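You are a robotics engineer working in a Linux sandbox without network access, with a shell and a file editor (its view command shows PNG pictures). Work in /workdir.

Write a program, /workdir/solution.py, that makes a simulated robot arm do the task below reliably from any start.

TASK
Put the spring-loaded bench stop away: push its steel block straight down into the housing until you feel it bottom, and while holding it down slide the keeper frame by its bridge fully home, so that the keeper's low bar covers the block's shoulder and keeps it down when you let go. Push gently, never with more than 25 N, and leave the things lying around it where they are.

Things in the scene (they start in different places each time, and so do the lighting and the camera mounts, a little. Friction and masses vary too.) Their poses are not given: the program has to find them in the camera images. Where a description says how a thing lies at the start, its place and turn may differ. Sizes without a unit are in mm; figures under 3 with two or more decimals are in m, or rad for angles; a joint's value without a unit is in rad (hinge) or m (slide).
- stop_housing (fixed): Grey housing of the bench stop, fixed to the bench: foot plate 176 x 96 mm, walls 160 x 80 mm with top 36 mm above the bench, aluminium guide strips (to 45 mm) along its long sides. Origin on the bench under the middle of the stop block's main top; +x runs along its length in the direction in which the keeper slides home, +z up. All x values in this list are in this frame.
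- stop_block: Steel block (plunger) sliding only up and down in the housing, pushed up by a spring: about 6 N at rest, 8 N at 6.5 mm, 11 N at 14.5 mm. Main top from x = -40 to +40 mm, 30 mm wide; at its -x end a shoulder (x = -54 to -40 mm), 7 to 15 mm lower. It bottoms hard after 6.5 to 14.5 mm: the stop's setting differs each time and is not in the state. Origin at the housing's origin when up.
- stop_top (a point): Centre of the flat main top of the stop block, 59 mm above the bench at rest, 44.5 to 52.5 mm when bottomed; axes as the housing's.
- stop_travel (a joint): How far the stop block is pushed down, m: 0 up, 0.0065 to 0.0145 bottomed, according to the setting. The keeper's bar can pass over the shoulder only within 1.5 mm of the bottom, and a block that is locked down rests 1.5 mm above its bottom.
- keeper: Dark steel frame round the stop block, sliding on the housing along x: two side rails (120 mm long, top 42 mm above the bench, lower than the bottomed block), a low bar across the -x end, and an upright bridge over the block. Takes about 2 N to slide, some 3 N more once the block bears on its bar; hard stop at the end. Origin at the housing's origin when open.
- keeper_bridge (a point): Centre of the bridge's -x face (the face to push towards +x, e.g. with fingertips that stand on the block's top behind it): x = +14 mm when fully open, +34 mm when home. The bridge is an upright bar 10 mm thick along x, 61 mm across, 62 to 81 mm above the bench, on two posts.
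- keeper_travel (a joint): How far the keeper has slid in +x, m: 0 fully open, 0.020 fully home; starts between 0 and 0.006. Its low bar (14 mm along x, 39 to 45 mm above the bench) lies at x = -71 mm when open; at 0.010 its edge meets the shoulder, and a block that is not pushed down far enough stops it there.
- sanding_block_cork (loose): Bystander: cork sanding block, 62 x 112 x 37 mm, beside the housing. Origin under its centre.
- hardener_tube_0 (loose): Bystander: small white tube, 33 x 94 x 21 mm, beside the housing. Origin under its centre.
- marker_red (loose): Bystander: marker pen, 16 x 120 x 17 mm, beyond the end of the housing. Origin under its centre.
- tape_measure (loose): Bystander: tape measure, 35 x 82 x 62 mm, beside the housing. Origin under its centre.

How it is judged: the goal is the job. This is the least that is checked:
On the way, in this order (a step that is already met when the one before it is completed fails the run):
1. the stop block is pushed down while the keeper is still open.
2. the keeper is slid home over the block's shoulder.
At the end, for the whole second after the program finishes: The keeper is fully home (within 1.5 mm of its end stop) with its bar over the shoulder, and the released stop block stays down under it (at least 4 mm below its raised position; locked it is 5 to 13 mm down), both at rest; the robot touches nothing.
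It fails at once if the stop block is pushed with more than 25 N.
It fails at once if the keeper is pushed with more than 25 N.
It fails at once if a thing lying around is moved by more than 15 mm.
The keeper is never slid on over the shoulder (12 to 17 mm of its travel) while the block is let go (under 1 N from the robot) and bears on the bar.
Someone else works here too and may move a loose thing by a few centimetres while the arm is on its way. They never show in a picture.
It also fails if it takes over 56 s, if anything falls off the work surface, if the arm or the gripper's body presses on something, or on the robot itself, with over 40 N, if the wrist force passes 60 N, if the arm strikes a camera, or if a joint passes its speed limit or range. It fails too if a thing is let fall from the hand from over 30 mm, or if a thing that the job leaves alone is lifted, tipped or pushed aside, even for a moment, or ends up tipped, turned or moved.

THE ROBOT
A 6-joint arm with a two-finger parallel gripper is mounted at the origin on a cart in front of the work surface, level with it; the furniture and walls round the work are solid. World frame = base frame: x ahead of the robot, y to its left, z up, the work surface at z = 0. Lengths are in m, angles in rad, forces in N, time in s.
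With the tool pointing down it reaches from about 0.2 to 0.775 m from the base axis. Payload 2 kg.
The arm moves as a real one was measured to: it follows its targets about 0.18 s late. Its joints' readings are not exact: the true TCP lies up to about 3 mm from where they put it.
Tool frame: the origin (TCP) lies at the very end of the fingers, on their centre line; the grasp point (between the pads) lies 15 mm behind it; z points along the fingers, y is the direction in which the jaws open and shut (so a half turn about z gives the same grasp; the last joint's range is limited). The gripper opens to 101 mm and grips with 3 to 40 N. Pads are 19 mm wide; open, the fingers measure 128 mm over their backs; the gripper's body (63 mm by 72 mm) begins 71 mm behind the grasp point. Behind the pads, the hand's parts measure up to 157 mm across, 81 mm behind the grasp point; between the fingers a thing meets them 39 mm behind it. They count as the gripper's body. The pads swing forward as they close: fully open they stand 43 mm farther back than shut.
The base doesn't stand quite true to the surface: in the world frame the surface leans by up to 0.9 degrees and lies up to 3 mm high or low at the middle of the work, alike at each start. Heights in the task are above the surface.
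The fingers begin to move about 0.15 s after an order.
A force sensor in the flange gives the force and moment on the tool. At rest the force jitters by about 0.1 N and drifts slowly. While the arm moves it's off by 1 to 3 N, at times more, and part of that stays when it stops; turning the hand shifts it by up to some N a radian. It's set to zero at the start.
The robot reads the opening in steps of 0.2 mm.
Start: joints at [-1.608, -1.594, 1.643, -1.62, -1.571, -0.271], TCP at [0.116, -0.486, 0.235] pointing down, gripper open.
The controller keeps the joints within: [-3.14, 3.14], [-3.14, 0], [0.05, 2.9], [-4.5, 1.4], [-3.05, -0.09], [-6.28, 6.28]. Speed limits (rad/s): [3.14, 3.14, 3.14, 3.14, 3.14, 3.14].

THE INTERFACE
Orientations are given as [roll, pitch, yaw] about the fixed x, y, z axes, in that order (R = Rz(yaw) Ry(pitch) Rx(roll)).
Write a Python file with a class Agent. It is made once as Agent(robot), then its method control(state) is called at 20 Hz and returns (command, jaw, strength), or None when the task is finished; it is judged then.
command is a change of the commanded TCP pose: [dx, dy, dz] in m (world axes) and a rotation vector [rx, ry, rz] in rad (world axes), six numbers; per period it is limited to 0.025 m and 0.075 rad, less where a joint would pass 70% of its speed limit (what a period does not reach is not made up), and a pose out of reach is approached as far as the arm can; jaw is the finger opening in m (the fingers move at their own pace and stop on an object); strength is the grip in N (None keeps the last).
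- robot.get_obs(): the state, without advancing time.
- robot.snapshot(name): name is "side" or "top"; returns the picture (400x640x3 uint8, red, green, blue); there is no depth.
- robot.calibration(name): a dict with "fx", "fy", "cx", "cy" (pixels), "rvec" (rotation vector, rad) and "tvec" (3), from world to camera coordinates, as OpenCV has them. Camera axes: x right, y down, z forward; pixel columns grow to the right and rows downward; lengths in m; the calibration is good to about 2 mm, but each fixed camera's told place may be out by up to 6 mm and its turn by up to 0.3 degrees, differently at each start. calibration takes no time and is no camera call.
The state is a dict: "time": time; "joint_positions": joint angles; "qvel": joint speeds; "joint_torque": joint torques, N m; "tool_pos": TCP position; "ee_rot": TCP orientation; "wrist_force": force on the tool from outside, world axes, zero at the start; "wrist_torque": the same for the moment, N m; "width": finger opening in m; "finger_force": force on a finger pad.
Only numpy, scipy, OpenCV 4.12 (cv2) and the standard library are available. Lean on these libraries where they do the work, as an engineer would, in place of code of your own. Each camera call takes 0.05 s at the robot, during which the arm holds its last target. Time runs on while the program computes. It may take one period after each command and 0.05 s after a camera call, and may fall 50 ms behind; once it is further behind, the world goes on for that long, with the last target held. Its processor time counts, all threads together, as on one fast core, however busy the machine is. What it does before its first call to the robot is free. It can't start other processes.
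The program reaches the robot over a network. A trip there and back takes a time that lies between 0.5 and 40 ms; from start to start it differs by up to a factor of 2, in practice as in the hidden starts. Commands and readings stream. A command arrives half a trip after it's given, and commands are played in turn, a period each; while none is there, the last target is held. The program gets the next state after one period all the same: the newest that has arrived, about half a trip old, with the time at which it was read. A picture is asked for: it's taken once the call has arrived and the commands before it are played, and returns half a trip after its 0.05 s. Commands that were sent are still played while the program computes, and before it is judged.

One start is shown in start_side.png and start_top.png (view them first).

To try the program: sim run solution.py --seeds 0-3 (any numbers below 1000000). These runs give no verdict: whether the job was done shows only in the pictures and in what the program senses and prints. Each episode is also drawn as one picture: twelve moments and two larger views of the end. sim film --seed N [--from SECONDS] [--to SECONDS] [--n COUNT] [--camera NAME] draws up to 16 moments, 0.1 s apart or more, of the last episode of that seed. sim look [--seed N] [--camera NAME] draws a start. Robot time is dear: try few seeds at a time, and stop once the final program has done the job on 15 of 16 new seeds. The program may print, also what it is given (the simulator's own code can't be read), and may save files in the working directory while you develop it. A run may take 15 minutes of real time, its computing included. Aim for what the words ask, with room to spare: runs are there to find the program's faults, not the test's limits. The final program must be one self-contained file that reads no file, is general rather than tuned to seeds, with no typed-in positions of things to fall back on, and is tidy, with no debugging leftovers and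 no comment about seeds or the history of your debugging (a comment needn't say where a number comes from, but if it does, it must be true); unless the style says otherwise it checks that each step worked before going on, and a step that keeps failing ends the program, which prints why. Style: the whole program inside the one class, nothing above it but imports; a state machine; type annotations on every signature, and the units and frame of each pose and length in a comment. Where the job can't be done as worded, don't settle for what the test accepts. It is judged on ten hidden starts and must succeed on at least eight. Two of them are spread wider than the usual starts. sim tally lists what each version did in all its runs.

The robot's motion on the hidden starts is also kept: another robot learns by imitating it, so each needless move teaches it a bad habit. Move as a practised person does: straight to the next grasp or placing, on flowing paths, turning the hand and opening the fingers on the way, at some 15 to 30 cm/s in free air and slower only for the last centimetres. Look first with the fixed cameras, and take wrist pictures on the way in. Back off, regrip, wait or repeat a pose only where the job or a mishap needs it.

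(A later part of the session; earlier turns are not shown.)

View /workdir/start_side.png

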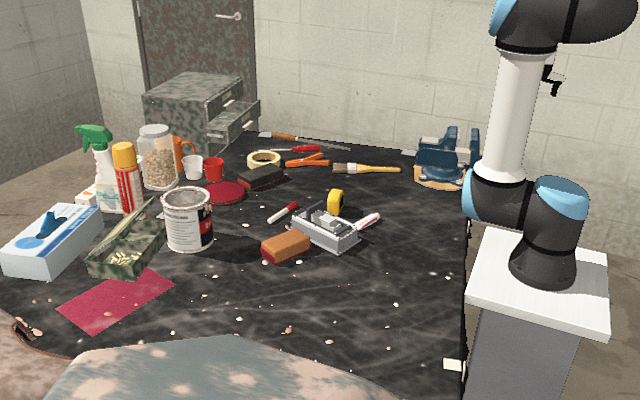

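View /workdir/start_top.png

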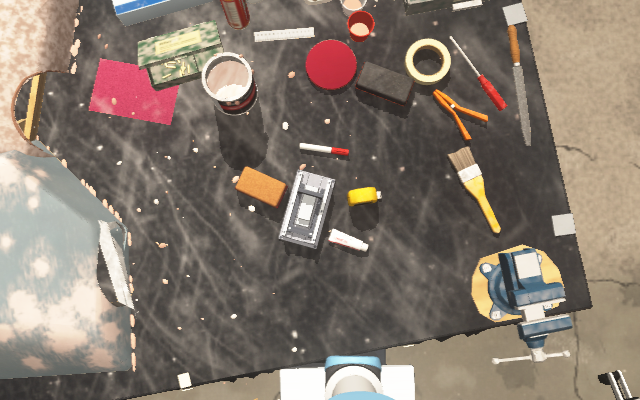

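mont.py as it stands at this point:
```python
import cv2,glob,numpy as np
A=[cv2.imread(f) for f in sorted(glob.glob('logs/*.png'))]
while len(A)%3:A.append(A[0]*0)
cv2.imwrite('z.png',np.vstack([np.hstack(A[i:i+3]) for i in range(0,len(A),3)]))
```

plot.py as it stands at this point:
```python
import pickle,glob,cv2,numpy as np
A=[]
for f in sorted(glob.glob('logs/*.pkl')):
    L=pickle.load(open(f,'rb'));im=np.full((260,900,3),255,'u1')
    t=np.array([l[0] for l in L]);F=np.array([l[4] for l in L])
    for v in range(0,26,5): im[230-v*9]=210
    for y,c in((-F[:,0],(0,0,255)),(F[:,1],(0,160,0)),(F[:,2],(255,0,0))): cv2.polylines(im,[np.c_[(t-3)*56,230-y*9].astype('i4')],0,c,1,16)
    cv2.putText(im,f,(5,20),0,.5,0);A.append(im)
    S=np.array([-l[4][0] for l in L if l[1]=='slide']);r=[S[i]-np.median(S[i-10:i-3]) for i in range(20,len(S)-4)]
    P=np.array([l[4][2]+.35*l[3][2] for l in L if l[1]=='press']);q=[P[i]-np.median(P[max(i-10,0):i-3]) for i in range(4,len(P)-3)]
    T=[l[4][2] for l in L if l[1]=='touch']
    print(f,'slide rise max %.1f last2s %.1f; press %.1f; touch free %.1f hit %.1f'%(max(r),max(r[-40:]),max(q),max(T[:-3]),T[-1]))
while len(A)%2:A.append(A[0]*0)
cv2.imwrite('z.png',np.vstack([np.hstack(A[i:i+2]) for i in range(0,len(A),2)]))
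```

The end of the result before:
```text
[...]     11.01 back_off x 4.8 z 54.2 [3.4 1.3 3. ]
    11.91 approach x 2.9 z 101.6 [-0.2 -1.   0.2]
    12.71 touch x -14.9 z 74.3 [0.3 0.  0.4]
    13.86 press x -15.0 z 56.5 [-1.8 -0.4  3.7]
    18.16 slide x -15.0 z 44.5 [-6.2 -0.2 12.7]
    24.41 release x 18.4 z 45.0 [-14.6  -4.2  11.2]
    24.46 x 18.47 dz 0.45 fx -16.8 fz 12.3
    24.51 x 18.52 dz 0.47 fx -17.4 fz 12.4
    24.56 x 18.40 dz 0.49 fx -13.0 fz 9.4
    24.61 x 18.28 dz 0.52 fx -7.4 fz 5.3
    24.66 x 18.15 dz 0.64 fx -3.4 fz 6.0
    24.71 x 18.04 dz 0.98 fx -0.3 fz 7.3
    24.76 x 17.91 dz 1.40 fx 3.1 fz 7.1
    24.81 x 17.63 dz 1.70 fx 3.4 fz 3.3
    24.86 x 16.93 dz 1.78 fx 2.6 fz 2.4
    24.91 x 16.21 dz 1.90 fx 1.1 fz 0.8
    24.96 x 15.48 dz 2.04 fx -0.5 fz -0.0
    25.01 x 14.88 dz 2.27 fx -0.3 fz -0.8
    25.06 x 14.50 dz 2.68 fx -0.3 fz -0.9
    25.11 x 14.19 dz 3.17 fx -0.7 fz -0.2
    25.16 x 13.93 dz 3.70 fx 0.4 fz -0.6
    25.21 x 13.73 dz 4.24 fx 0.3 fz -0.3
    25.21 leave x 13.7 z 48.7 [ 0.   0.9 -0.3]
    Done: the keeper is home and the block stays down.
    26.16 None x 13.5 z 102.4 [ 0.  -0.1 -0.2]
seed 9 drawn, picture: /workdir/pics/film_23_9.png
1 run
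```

```bash
cd /workdir; rm logs/*; cat solution.py tail2.py > dev.py; sim run dev.py --seeds 100-111 | grep -v -e drawn -e printed | sed 's/(forces.*limit)//'; python3 mont.py; cp z.png z2.png; python3 plot.py
```

View /workdir/z2.png

```text
seed 100: ran (21.54 s, 0.17 s of it while the program computed)
  peaks : {'wrist_N': 21.99, 'joint_speed': 0.22}
    Done: the keeper is home and the block stays down.
    logs/570_-13.pkl yaw -1.08 [0.88, 0.77, 0.81] top 57.6 travel 14.3 spring 9.7
    |F| bottom 17.5 slide 15.3; Fx slide 10.1 end 16.4 |F|end 22.5; endx 17.8; z 0.44..0.59; Frel -0.7
seed 101: ran (20.68 s, 0.14 s of it while the program computed)
  peaks : {'wrist_N': 17.45, 'joint_speed': 0.23}
    Done: the keeper is home and the block stays down.
    logs/592_71.pkl yaw 0.60 [0.9, 0.76, 0.76] top 57.0 travel 9.2 spring 8.0
    |F| bottom 14.0 slide 12.5; Fx slide 9.2 end 15.0 |F|end 18.7; endx 23.8; z 0.46..0.55; Frel -0.3
seed 102: ran (19.09 s, 0.19 s of it while the program computed)
  peaks : {'wrist_N': 18.27, 'joint_speed': 0.23}
    Done: the keeper is home and the block stays down.
    logs/572_41.pkl yaw -0.60 [0.88, 0.75, 0.77] top 57.5 travel 7.7 spring 6.9
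    |F| bottom 13.3 slide 12.5; Fx slide 8.9 end 15.7 |F|end 19.7; endx 21.2; z 0.47..0.54; Frel -0.4
seed 103: ran (18.59 s, 0.17 s of it while the program computed)
  peaks : {'wrist_N': 15.02, 'joint_speed': 0.24}
    Done: the keeper is home and the block stays down.
    logs/453_-57.pkl yaw 0.25 [0.91, 0.78, 0.8] top 58.0 travel 6.6 spring 6.0
    |F| bottom 14.1 slide 11.2; Fx slide 7.4 end 13.2 |F|end 15.6; endx 23.5; z 0.46..0.53; Frel -0.4
seed 104: ran (22.12 s, 0.14 s of it while the program computed)
  peaks : {'wrist_N': 18.94, 'joint_speed': 0.24}
    Done: the keeper is home and the block stays down.
    logs/561_91.pkl yaw -0.25 [0.93, 0.79, 0.77] top 57.0 travel 8.4 spring 8.1
    |F| bottom 15.4 slide 11.6; Fx slide 7.9 end 15.2 |F|end 19.9; endx 30.1; z 0.47..0.53; Frel 0.3
seed 105: ran (21.14 s, 0.16 s of it while the program computed)
  peaks : {'wrist_N': 19.64, 'joint_speed': 0.24}
    Done: the keeper is home and the block stays down.
    logs/524_35.pkl yaw 0.08 [0.91, 0.8, 0.7] top 57.4 travel 11.2 spring 8.5
    |F| bottom 14.6 slide 14.5; Fx slide 9.8 end 16.7 |F|end 20.7; endx 23.0; z 0.46..0.52; Frel 0.4
seed 106: ran (18.11 s, 0.14 s of it while the program computed)
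  peaks : {'wrist_N': 18.61, 'joint_speed': 0.23}
    Done: the keeper is home and the block stays down.
    logs/470_-83.pkl yaw -0.18 [0.89, 0.78, 0.73] top 58.0 travel 7.1 spring 7.4
    |F| bottom 15.3 slide 12.5; Fx slide 8.0 end 14.7 |F|end 18.9; endx 21.7; z 0.45..0.52; Frel 0.3
seed 107: ran (23.36 s, 0.13 s of it while the program computed)
  peaks : {'wrist_N': 17.39, 'joint_speed': 0.22}
    Done: the keeper is home and the block stays down.
    logs/618_71.pkl yaw 0.83 [0.89, 0.73, 0.8] top 57.4 travel 14.0 spring 9.4
    |F| bottom 15.2 slide 14.2; Fx slide 9.8 end 14.9 |F|end 17.4; endx 23.9; z 0.47..0.58; Frel -0.6
seed 108: ran (21.33 s, 0.12 s of it while the program computed)
  peaks : {'wrist_N': 20.47, 'joint_speed': 0.24}
    Done: the keeper is home and the block stays down.
    logs/551_81.pkl yaw -0.02 [0.86, 0.76, 0.78] top 57.0 travel 11.0 spring 8.9
    |F| bottom 16.7 slide 15.0; Fx slide 10.8 end 16.9 |F|end 21.4; endx 23.0; z 0.39..0.53; Frel -0.5
seed 109: ran (18.81 s, 0.13 s of it while the program computed)
  peaks : {'wrist_N': 18.44, 'joint_speed': 0.23}
    Done: the keeper is home and the block stays down.
    logs/507_-8.pkl yaw -0.40 [0.95, 0.82, 0.78] top 57.5 travel 7.0 spring 6.3
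    |F| bottom 13.3 slide 12.0; Fx slide 8.3 end 14.7 |F|end 19.1; endx 23.0; z 0.46..0.52; Frel 1.1
seed 110: ran (23.83 s, 0.15 s of it while the program computed)
  peaks : {'wrist_N': 21.88, 'joint_speed': 0.23}
    Done: the keeper is home and the block stays down.
    logs/560_28.pkl yaw 0.11 [0.91, 0.77, 0.71] top 57.4 travel 13.1 spring 10.0
    |F| bottom 16.7 slide 16.0; Fx slide 11.4 end 17.5 |F|end 21.8; endx 28.4; z 0.41..0.53; Frel 0.0
seed 111: ran (21.03 s, 0.13 s of it while the program computed)
  peaks : {'wrist_N': 18.72, 'joint_speed': 0.22}
    Done: the keeper is home and the block stays down.
    logs/609_30.pkl yaw 0.23 [0.86, 0.8, 0.63] top 57.5 travel 10.7 spring 8.8
    |F| bottom 15.2 slide 13.9; Fx slide 9.3 end 16.3 |F|end 19.8; endx 22.8; z 0.46..0.53; Frel -0.6
12 run
logs/453_-57.pkl slide rise max 3.2 last2s 0.2; press 0.3; touch free 0.7 hit 3.9
logs/470_-83.pkl slide rise max 3.0 last2s 0.8; press 1.0; touch free 1.2 hit 4.3
logs/507_-8.pkl slide rise max 2.0 last2s 0.7; press 0.2; touch free 0.5 hit 4.4
logs/524_35.pkl slide rise max 3.2 last2s 1.0; press 1.0; touch free 0.9 hit 4.0
logs/551_81.pkl slide rise max 2.6 last2s 0.7; press 0.6; touch free 0.6 hit 4.5
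logs/560_28.pkl slide rise max 3.1 last2s 0.6; press 0.6; touch free 0.9 hit 5.3
logs/561_91.pkl slide rise max 1.4 last2s 0.6; press 0.6; touch free 1.2 hit 5.3
logs/570_-13.pkl slide rise max 2.0 last2s 0.9; press 0.7; touch free 0.6 hit 5.0
logs/572_41.pkl slide rise max 2.8 last2s 0.8; press 0.8; touch free 0.8 hit 3.8
logs/592_71.pkl slide rise max 1.9 last2s 1.0; press 0.7; touch free 0.6 hit 6.1
logs/609_30.pkl slide rise max 3.4 last2s 1.0; press 0.6; touch free 1.0 hit 4.6
logs/618_71.pkl slide rise max 2.5 last2s 0.8; press 0.5; touch free 0.9 hit 4.4
```

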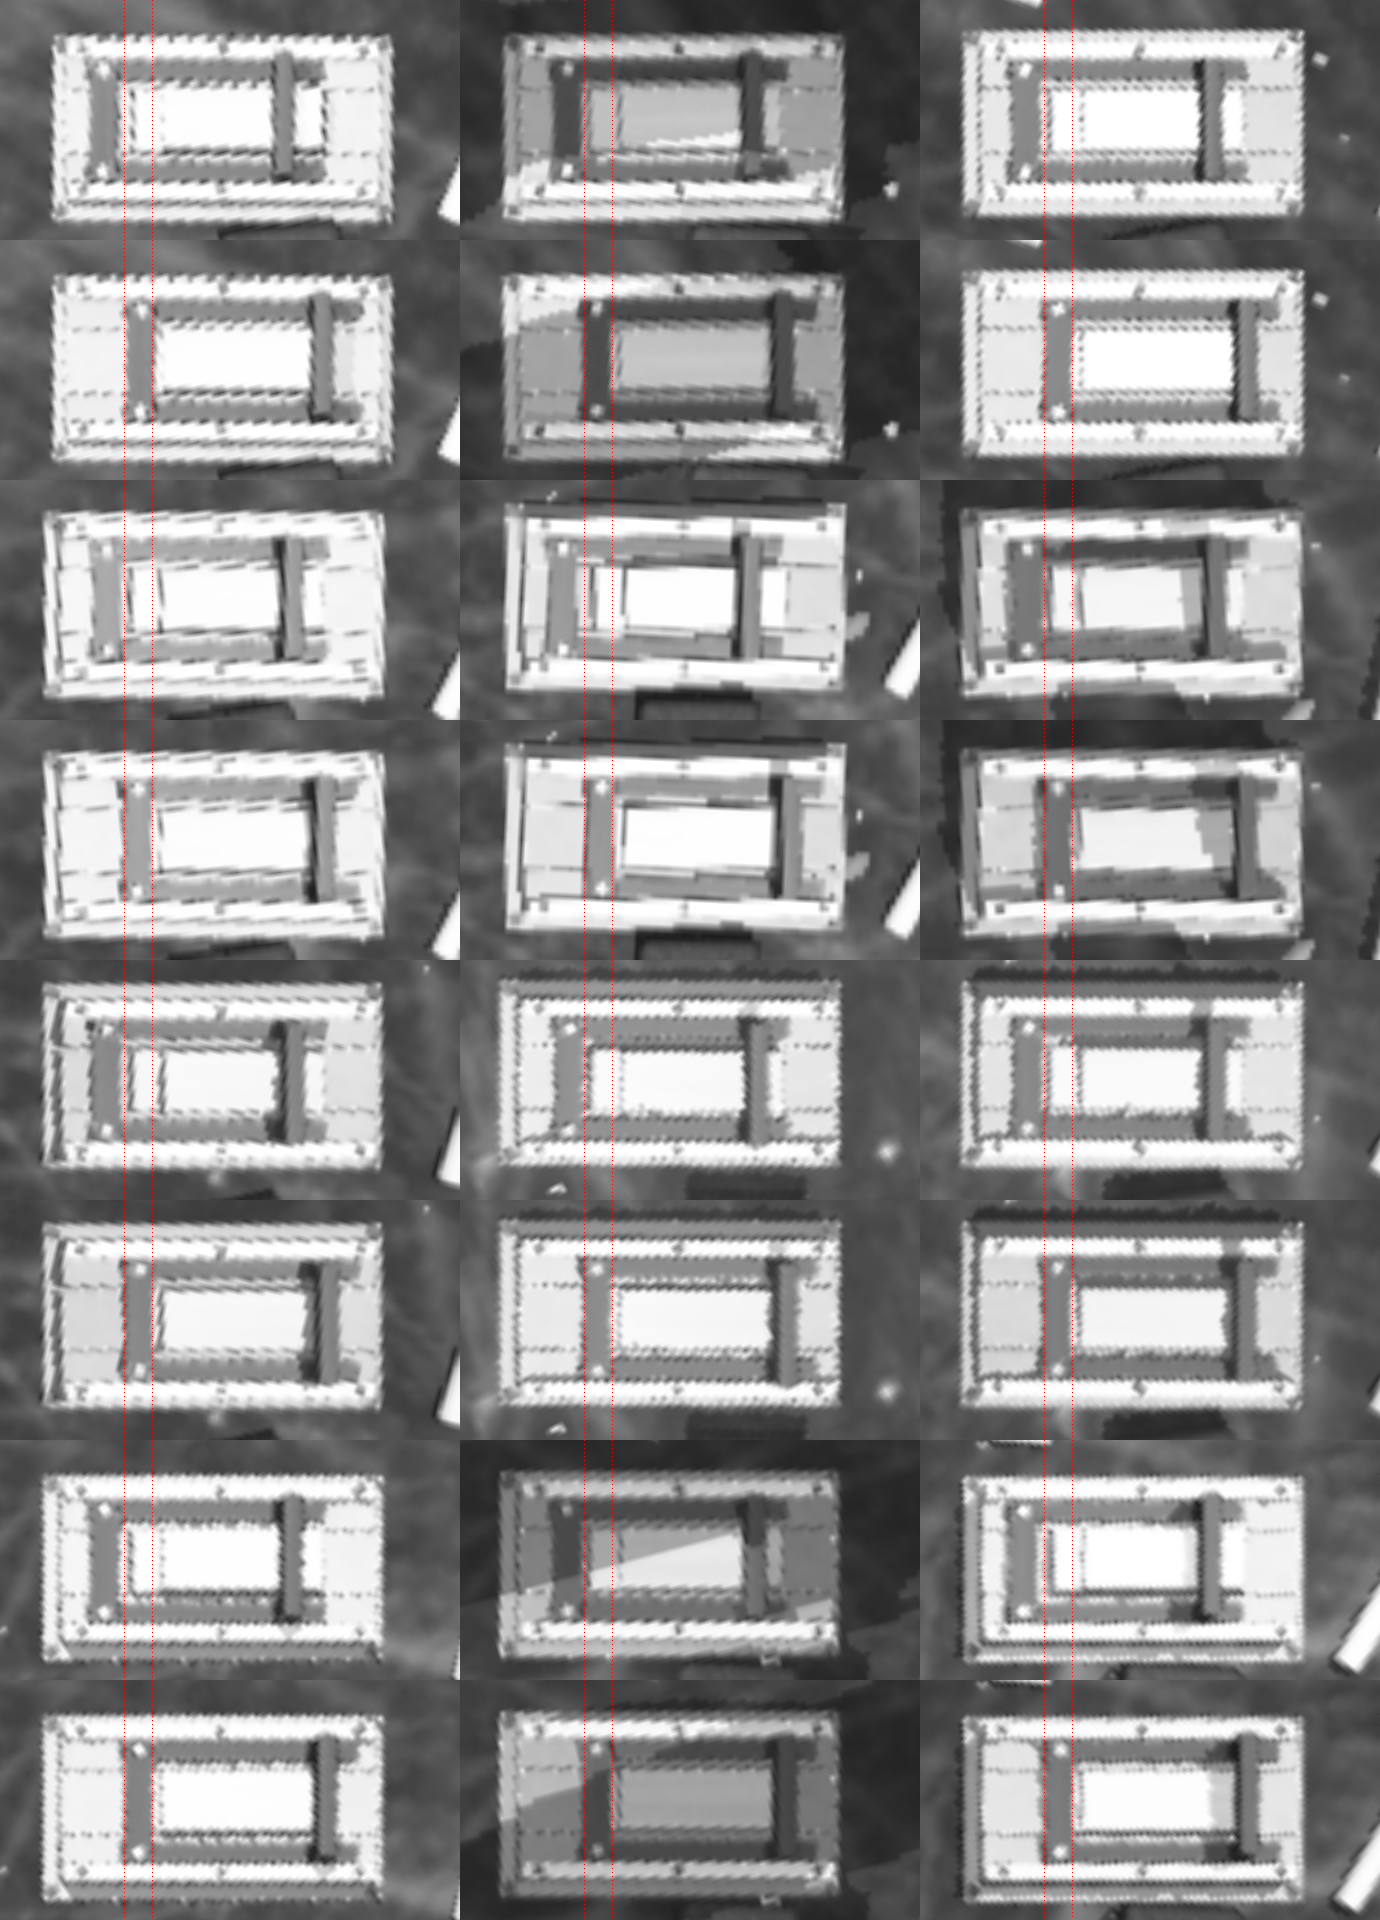

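```bash
cd /workdir; sim run solution.py --seeds 112-115; sim tally; cp $(ls -t pics/film_*_115.png | head -1) z.png; sed -n 1,290p solution.py
```

View /workdir/z.png

```text
seed 112: ran (18.86 s, 0.14 s of it while the program computed)
  peaks (forces smoothed over 0.04 s; joint_speed as a share of its limit): {'wrist_N': 20.66, 'joint_speed': 0.25}
  printed:
    Done: the keeper is home and the block stays down.
seed 113: ran (15.14 s, 0.16 s of it while the program computed)
  peaks (forces smoothed over 0.04 s; joint_speed as a share of its limit): {'wrist_N': 15.78, 'joint_speed': 0.21}
  printed:
    Done: the keeper is home and the block stays down.
seed 114: ran (21.75 s, 0.13 s of it while the program computed)
  peaks (forces smoothed over 0.04 s; joint_speed as a share of its limit): {'wrist_N': 17.84, 'joint_speed': 0.24}
  printed:
    Done: the keeper is home and the block stays down.
seed 115: ran (19.09 s, 0.16 s of it while the program computed)
  peaks (forces smoothed over 0.04 s; joint_speed as a share of its limit): {'wrist_N': 18.36, 'joint_speed': 0.22}
  printed:
    Done: the keeper is home and the block stays down.
seed 112 drawn, picture: /workdir/pics/film_39_112.png
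seed 113 drawn, picture: /workdir/pics/film_39_113.png
seed 114 drawn, picture: /workdir/pics/film_39_114.png
seed 115 drawn, picture: /workdir/pics/film_39_115.png
4 run
version 1, grab.py: 12 runs, on seeds 0-11; peak wrist force 0 N, highest fall 0 mm, largest shift of a thing to be left alone 0 mm
version 2, probe.py: 1 runs, on seeds 3; peak wrist force 34 N, highest fall 0 mm, largest shift of a thing to be left alone 0 mm
version 3, dev.py: 1 runs, on seeds 3; peak wrist force 21 N, highest fall 0 mm, largest shift of a thing to be left alone 0 mm
version 4, dev.py: 6 runs, on seeds 0-2,7,9,11; peak wrist force 21 N, highest fall 0 mm, largest shift of a thing to be left alone 0 mm
version 5, fault.py: 1 runs, on seeds 9; peak wrist force 19 N, highest fall 0 mm, largest shift of a thing to be left alone 0 mm
version 6, fault.py: 1 runs, on seeds 9; peak wrist force 19 N, highest fall 0 mm, largest shift of a thing to be left alone 0 mm
version 7, fault.py: 1 runs, on seeds 9; peak wrist force 21 N, highest fall 0 mm, largest shift of a thing to be left alone 0 mm
version 8, dev.py: 12 runs, on seeds 100-111; peak wrist force 22 N, highest fall 0 mm, largest shift of a thing to be left alone 0 mm
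version 9, solution.py as it stands: 4 runs, on seeds 112-115; peak wrist force 21 N, highest fall 0 mm, largest shift of a thing to be left alone 0 mm
from itertools import product
from typing import Any, Callable, Optional

import cv2
import numpy as np
from scipy.interpolate import BPoly
from scipy.spatial.transform import Rotation


class Agent:
    """Puts the bench stop away with the tips of the shut fingers.

    States: look -> approach -> touch -> press -> slide -> release -> leave.
    A contact step that fails leads through back_off to approach again.

    Lengths are in m, angles in rad, forces in N and time in s unless noted.
    World frame: the robot's base. Housing frame: on the bench under the middle
    of the block's top, +x the way the keeper slides home, +z up.
    A housing pose is [x, y, yaw] (m, m, rad) in the world frame.
    """

    PERIOD = 0.05  # s
    LAG = 0.2  # s, from a target to the reading that shows it reached
    RELEASE_TIME = 0.7  # s, for the release to curve from backwards to upwards
    MAX_TRIES = 3
    LAST_RETRY = 34.0  # s, later than this another try would not end in time

    # The stop as boxes in drawing order, keeper at its mean starting travel:
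    # x range, y range, z range (mm, housing frame) and grey level of the top.
    BOXES = (
        ((-98, 78), (-48, 48), (0, 4), 190),  # foot plate
        ((-90, 70), (-40, 40), (4, 36), 205),  # walls
        ((-77, 43), (-30.5, -20), (36, 42), 115),  # keeper rails
        ((-77, 43), (20, 30.5), (36, 42), 115),
        ((-75, -61), (-30.5, 30.5), (39, 45), 115),  # low bar
        ((-90, 70), (-40, -31), (42, 45), 255),  # guide strips
        ((-90, 70), (31, 40), (42, 45), 255),
        ((-54, -40), (-15, 15), (42, 48), 240),  # shoulder
        ((-40, 40), (-15, 15), (42, 59), 240),  # block
        ((17, 27), (-30.5, 30.5), (62, 81), 115),  # bridge
    )
    BENCH_GREY = 60
    PLANE_Z = 0.045  # m, world: pictures are compared on this level plane
    HALF_VIEW = 140  # mm, housing frame: half the side of a 1 mm per pixel view
    MIN_TOP_MATCH = 0.7  # correlation of picture and model
    MIN_SIDE_MATCH = 0.6
    CAMERA_ERROR = 0.004  # m, typical error across a line of sight
    BENCH_ERROR = 0.0025  # m, typical error of the bench's world z

    # Places of the TCP, m, housing frame.
    LAND_X = -0.015  # on the block, clear of the bridge
    SHOULDER_X = 0.013  # the keeper's bar meets the shoulder
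    HOME_X = 0.023  # the keeper is home
    X_MARGIN = 0.010  # uncertainty of these places
    TOP_Z = 0.059  # top of the raised block
    Z_MARGIN = 0.008  # uncertainty of that height
    CLEAR_Z = 0.105  # above the bridge

    # Distances along world z, m.
    MIN_TRAVEL = 0.0065  # of the block
    MAX_TRAVEL = 0.0145
    EASE = 0.0005  # off the hard bottom, so the pads drag under the spring's load only
    LOCK_TEST = (0.0025, 0.004)  # above the bottom, where a locked block no longer follows

    # TCP speeds, m/s. The arm is stiff and late, so they set the force at a hard stop.
    FREE_SPEED = 0.28
    TOUCH_SPEED = 0.012
    BOTTOM_SPEED = 0.002
    SLIDE_SPEED = 0.012
    HOME_SPEED = 0.0035
    ACCELERATION = 0.5  # m/s^2, in free air
    SLIDE_ACCELERATION = 0.008  # m/s^2, so the pads break loose gently
    SLIDE_BRAKING = 0.03  # m/s^2
    TURN_SPEED = 1.4  # rad/s

    # Forces, N.
    TOUCH_FORCE = 2.8  # the block is met
    BOTTOM_FORCE = 7.5  # least force at the bottom
    BOTTOM_RISE = 2.4  # sudden rise that marks the bottom
    HOME_RISE = 3.5  # sudden rise that marks the keeper's stop
    EARLY_RISE = 5.5  # the same short of home, where just meeting the bridge gives a rise
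    FOLLOW_FORCE = 2.2  # the block follows the rising fingers
    MAX_FORCE = 22.0  # a step is broken off above this
    SPRING_RATE = 350.0  # N/m

    def __init__(self, robot: Any) -> None:
        cv2.setNumThreads(1)
        self.robot = robot
        self.state: Optional[Callable[[], None]] = self.look
        self.failures = 0
        self.time = 0.0
        self.pose = np.zeros(3)  # housing pose
        self.ahead = np.zeros(3)  # the housing's +x as a unit vector, world
        self.tcp = np.zeros(3)  # measured TCP, m, world
        self.target: Optional[np.ndarray] = None  # commanded TCP, m, world
        self.attitude = Rotation.identity()  # commanded tool orientation, world
        self.turn = np.zeros(3)  # turn still to be commanded, rotation vector, rad, world
        self.path_turn = np.zeros(3)  # whole turn along the path, likewise
        self.path = np.zeros((0, 3))  # free-air path of the TCP, m, world
        self.arc = np.zeros(0)  # m along the path, for each of its points
        self.progress = 0.0  # m along the path
        self.speed = 0.0  # commanded TCP speed, m/s
        self.bias = np.zeros(3)  # force reading without contact, N, world
        self.force = np.zeros(3)  # contact force on the tool, N, world
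        self.forces: list[np.ndarray] = []  # self.force since the state began
        self.tcps: list[np.ndarray] = []  # self.tcp since the state began
        self.targets: list[np.ndarray] = []  # self.target since the state began
        self.top_z = 0.0  # TCP on the raised block, m, world
        self.bottom_z = 0.0  # TCP on the bottomed block, m, world
        self.hold_z = 0.0  # TCP while sliding, m, world
        self.spring = 0.0  # spring force just above the bottom, N

    def control(self, state: dict[str, Any]) -> Optional[tuple[np.ndarray, float, float]]:
        """Runs the current state for one period and sends the change of target."""
        if self.state is None:
            return None
        self.time = state["time"]
        self.tcp = np.array(state["tool_pos"])
        self.force = state["wrist_force"] - self.bias
        if self.target is None:
            self.target = self.tcp.copy()
            self.attitude = Rotation.from_euler("xyz", state["ee_rot"])
        before = self.target.copy()
        self.forces.append(self.force)
        self.tcps.append(self.tcp)
        self.targets.append(before)

        self.state()

        turn = np.clip(self.turn, -self.TURN_SPEED * self.PERIOD, self.TURN_SPEED * self.PERIOD)
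        self.turn -= turn
        self.attitude = Rotation.from_rotvec(turn) * self.attitude
        return np.r_[self.target - before, turn], 0.0, 40.0  # fingers firmly shut

    def enter(self, state: Optional[Callable[[], None]]) -> None:
        """Changes state; None ends the program."""
        self.state = state
        self.forces, self.tcps, self.targets = [], [], []

    def fail(self, reason: str) -> None:
        """Reports a failed contact step and lifts the fingers clear."""
        self.failures += 1
        print(f"Try {self.failures} failed: {reason}.")
        self.target = self.tcp - 0.002 * self.ahead  # m, world: stop pushing, off the bridge
        self.plan_lift()
        self.enter(self.back_off)

    # ---- States ----

    def look(self) -> None:
        """Finds the housing with the fixed cameras."""
        pose = self.locate()
        if pose is None:
            self.failures += 1
            if self.failures >= self.MAX_TRIES:
                print("Giving up: the bench stop is not to be found in the top picture.")
                self.enter(None)
            return
        self.pose = pose
        self.ahead = np.array([np.cos(pose[2]), np.sin(pose[2]), 0.0])
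        self.plan_approach()
        self.enter(self.approach)

    def approach(self) -> None:
        """Sweeps to just above the block, and zeroes the force on the slow last stretch."""
        if self.follow_path(self.TOUCH_SPEED):
            self.bias = self.bias + np.mean(self.forces[-8:], axis=0)
            self.enter(self.touch)

    def touch(self) -> None:
        """Goes down until the block's spring is felt."""
        self.target[2] -= self.TOUCH_SPEED * self.PERIOD
        if len(self.forces) > 1 and min(self.force[2], self.forces[-2][2]) > self.TOUCH_FORCE:
            self.top_z = self.tcps[-2][2]
            self.enter(self.press)
        elif self.tcp[2] < self.TOP_Z - self.Z_MARGIN - 0.002:
            self.fail("the block was not felt where it was seen")

    def press(self) -> None:
        """Pushes the block down, creeping wherever it may bottom, until the force jumps."""
        depth = self.top_z - self.tcp[2]  # m
        gained = self.earlier(self.tcps)[2] - self.tcp[2]  # m
        spring = self.earlier(self.forces)[2] + self.SPRING_RATE * gained
        bottomed = self.force[2] > max(spring + self.BOTTOM_RISE, self.BOTTOM_FORCE)
        if bottomed and depth > self.MIN_TRAVEL - 0.002:
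            self.spring, self.bottom_z = spring, self.tcp[2]
            self.hold_z = self.bottom_z + self.EASE
            behind = self.earlier(self.tcps)[2] - self.earlier(self.targets)[2]  # m
            give = behind - self.BOTTOM_SPEED * self.LAG  # m, the arm yields to the spring
            self.target[2] = self.hold_z - give
            self.speed = 0.0
            self.enter(self.slide)
        elif np.linalg.norm(self.force) > self.MAX_FORCE:
            self.fail("the block does not give way")
        elif depth > self.MAX_TRAVEL + self.Z_MARGIN:
            self.fail("the block's bottom was not felt")
        else:
            free = self.target[2] - (self.top_z - self.MIN_TRAVEL + 0.001)  # m, surely unstopped
            self.speed = np.clip(free / 0.1, self.BOTTOM_SPEED, self.TOUCH_SPEED)
            self.target[2] -= self.speed * self.PERIOD

    def slide(self) -> None:
        """Holds the block down and pushes the bridge ahead until the keeper stops hard."""
        x = (self.tcp[:2] - self.pose[:2]) @ self.ahead[:2]  # m, housing frame
        rise = (self.earlier(self.forces) - self.force) @ self.ahead
        pace = (self.tcp - self.tcps[-3:][0]) @ self.ahead / (2 * self.PERIOD)  # m/s
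        may_stop = x > self.SHOULDER_X - self.X_MARGIN
        hard = rise > (self.HOME_RISE if x > self.HOME_X - self.X_MARGIN else self.EARLY_RISE)
        if may_stop and hard and pace < 0.7 * self.speed:
            self.target -= self.ahead * ((self.target - self.tcp) @ self.ahead)
            self.enter(self.release)
        elif max(self.force[2], -self.force @ self.ahead) > self.MAX_FORCE:
            self.fail("sliding takes too much force")
        elif x > self.HOME_X + 1.5 * self.X_MARGIN:
            self.fail("the keeper's end stop was not felt")
        else:
            wanted = self.HOME_SPEED if may_stop else self.SLIDE_SPEED
            change = (wanted - self.speed) / self.PERIOD  # m/s^2
            self.speed += np.clip(change, -self.SLIDE_BRAKING, self.SLIDE_ACCELERATION) * self.PERIOD
            self.target += self.ahead * self.speed * self.PERIOD
            self.hold_down()

    def release(self) -> None:
        """Curves back and up, and feels whether the block stays behind.

        The fingers leave the bridge first: pressed against the shoulder's end,
        the bar would pinch an unlocked block and mask its spring.
        """
        angle = np.pi / 2 * min(len(self.tcps) * self.PERIOD / self.RELEASE_TIME, 1.0)
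        self.speed = self.TOUCH_SPEED
        self.target += np.r_[-np.cos(angle) * self.ahead[:2], np.sin(angle)] * self.speed * self.PERIOD
        heights = np.array(self.tcps)[:, 2] - self.bottom_z  # m above the bottom
        if heights[-1] < self.LOCK_TEST[1]:
            return
        if np.array(self.forces)[heights > self.LOCK_TEST[0], 2].mean() > self.FOLLOW_FORCE:
            self.fail("the block came up again, so the keeper is not over its shoulder")
        else:
            self.plan_lift()
            self.enter(self.leave)

    def leave(self) -> None:
        """Lifts the hand clear and ends."""
        if self.follow_path(0.0):
            print("Done: the keeper is home and the block stays down.")
            self.enter(None)

    def back_off(self) -> None:
        """Lifts the hand clear after a failed step, then tries again or gives up."""
        if not self.follow_path(0.0):
            return
        if self.failures >= self.MAX_TRIES or self.time > self.LAST_RETRY:
            print("Giving up: no tries or no time left after the failure above.")
            self.enter(None)
        else:
            self.plan_approach()
            self.enter(self.approach)

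    # ---- Motion and touch ----

    @staticmethod
    def earlier(history: list[np.ndarray]) -> np.ndarray:
        """The median of a recorded vector 0.2 to 0.5 s ago, or its first value."""
        return np.median(history[-11:-4] or history[:1], axis=0)

    def hold_down(self) -> None:
        """Servos the measured height, and yields if the block is rubbed onto its bottom."""
        if len(self.tcps) * self.PERIOD <= self.LAG:
            return  # the easing-off does not show in the readings yet
        excess = np.clip(self.force[2] - self.spring - 2.5, 0.0, 6.0)  # N
        relief = 1e-5 * excess  # m
        self.hold_z = min(self.hold_z + relief / 2, self.bottom_z + 2 * self.EASE)
        self.target[2] += 0.12 * (self.hold_z - self.tcp[2]) + relief

    def plan_approach(self) -> None:
        """Plans a sweep that stays high over the clutter and comes straight down on the block."""
        start = self.target  # m, world, as are end and above
        end = self.to_world(self.pose, np.array([self.LAND_X, 0.0, self.TOP_Z + self.Z_MARGIN]))
        above = np.r_[end[:2], start[2]]
        # The fingers stand side by side across the block, whichever way turns the wrist less.
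        swing = np.arctan2(end[1], end[0]) - np.arctan2(start[1], start[0])
        carried = self.attitude.as_euler("xyz")[2] + swing
        yaw = self.pose[2] + np.pi * np.round((carried - self.pose[2]) / np.pi)
        self.plan_path([start, 0.4 * start + 0.6 * above, above, above, end], yaw - carried + swing)

    def plan_lift(self) -> None:
        """Plans a straight rise to above the bridge."""
        start = self.target  # m, world
        self.plan_path([start, np.r_[start[:2], self.CLEAR_Z]], 0.0)

    def plan_path(self, points: list[np.ndarray], turn: float) -> None:
```

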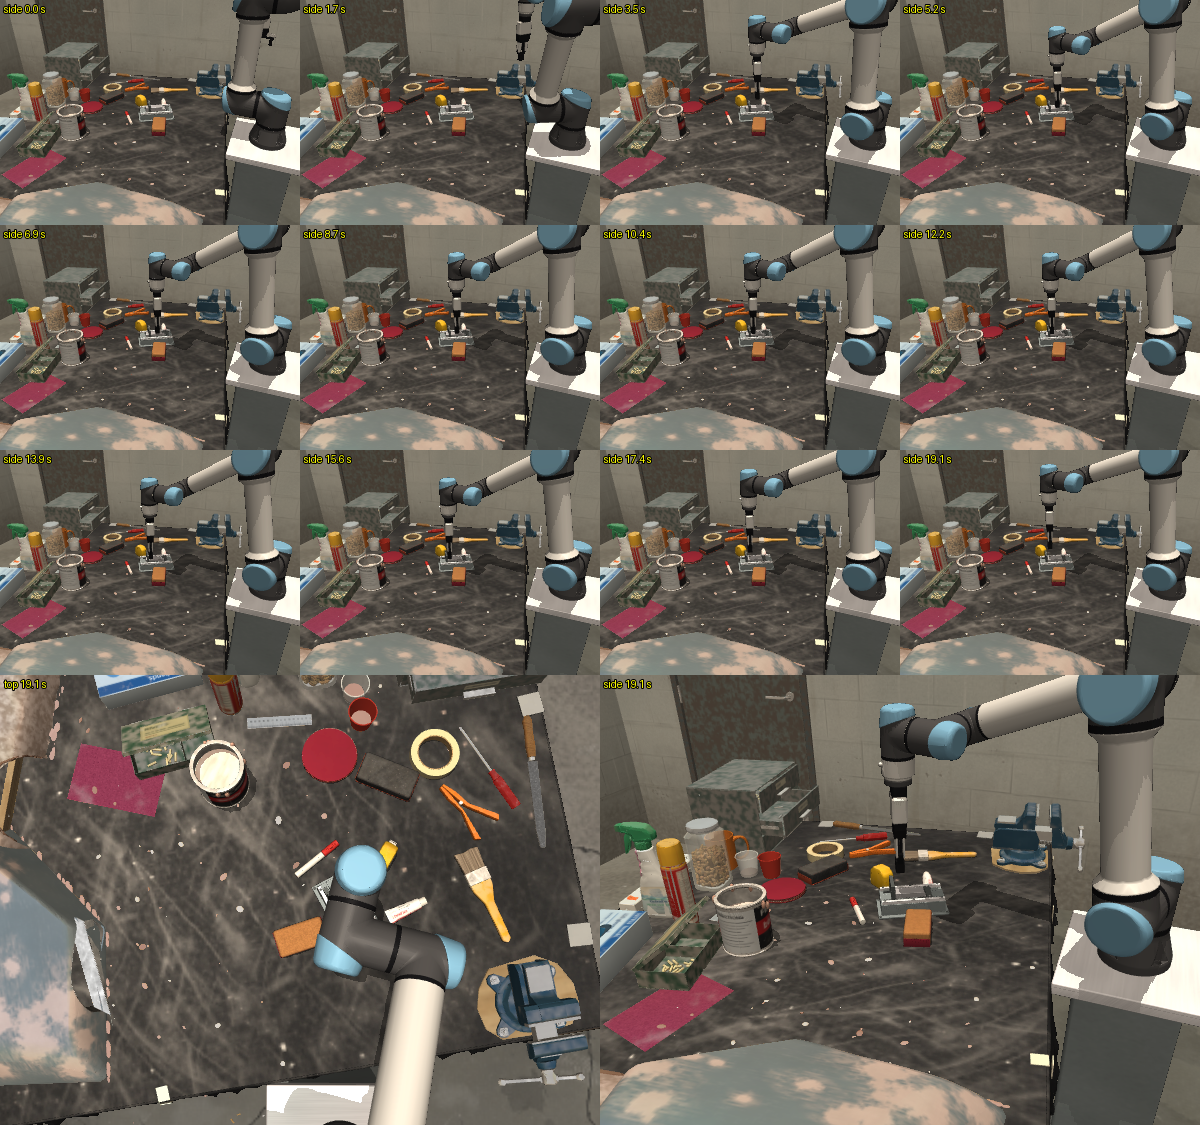

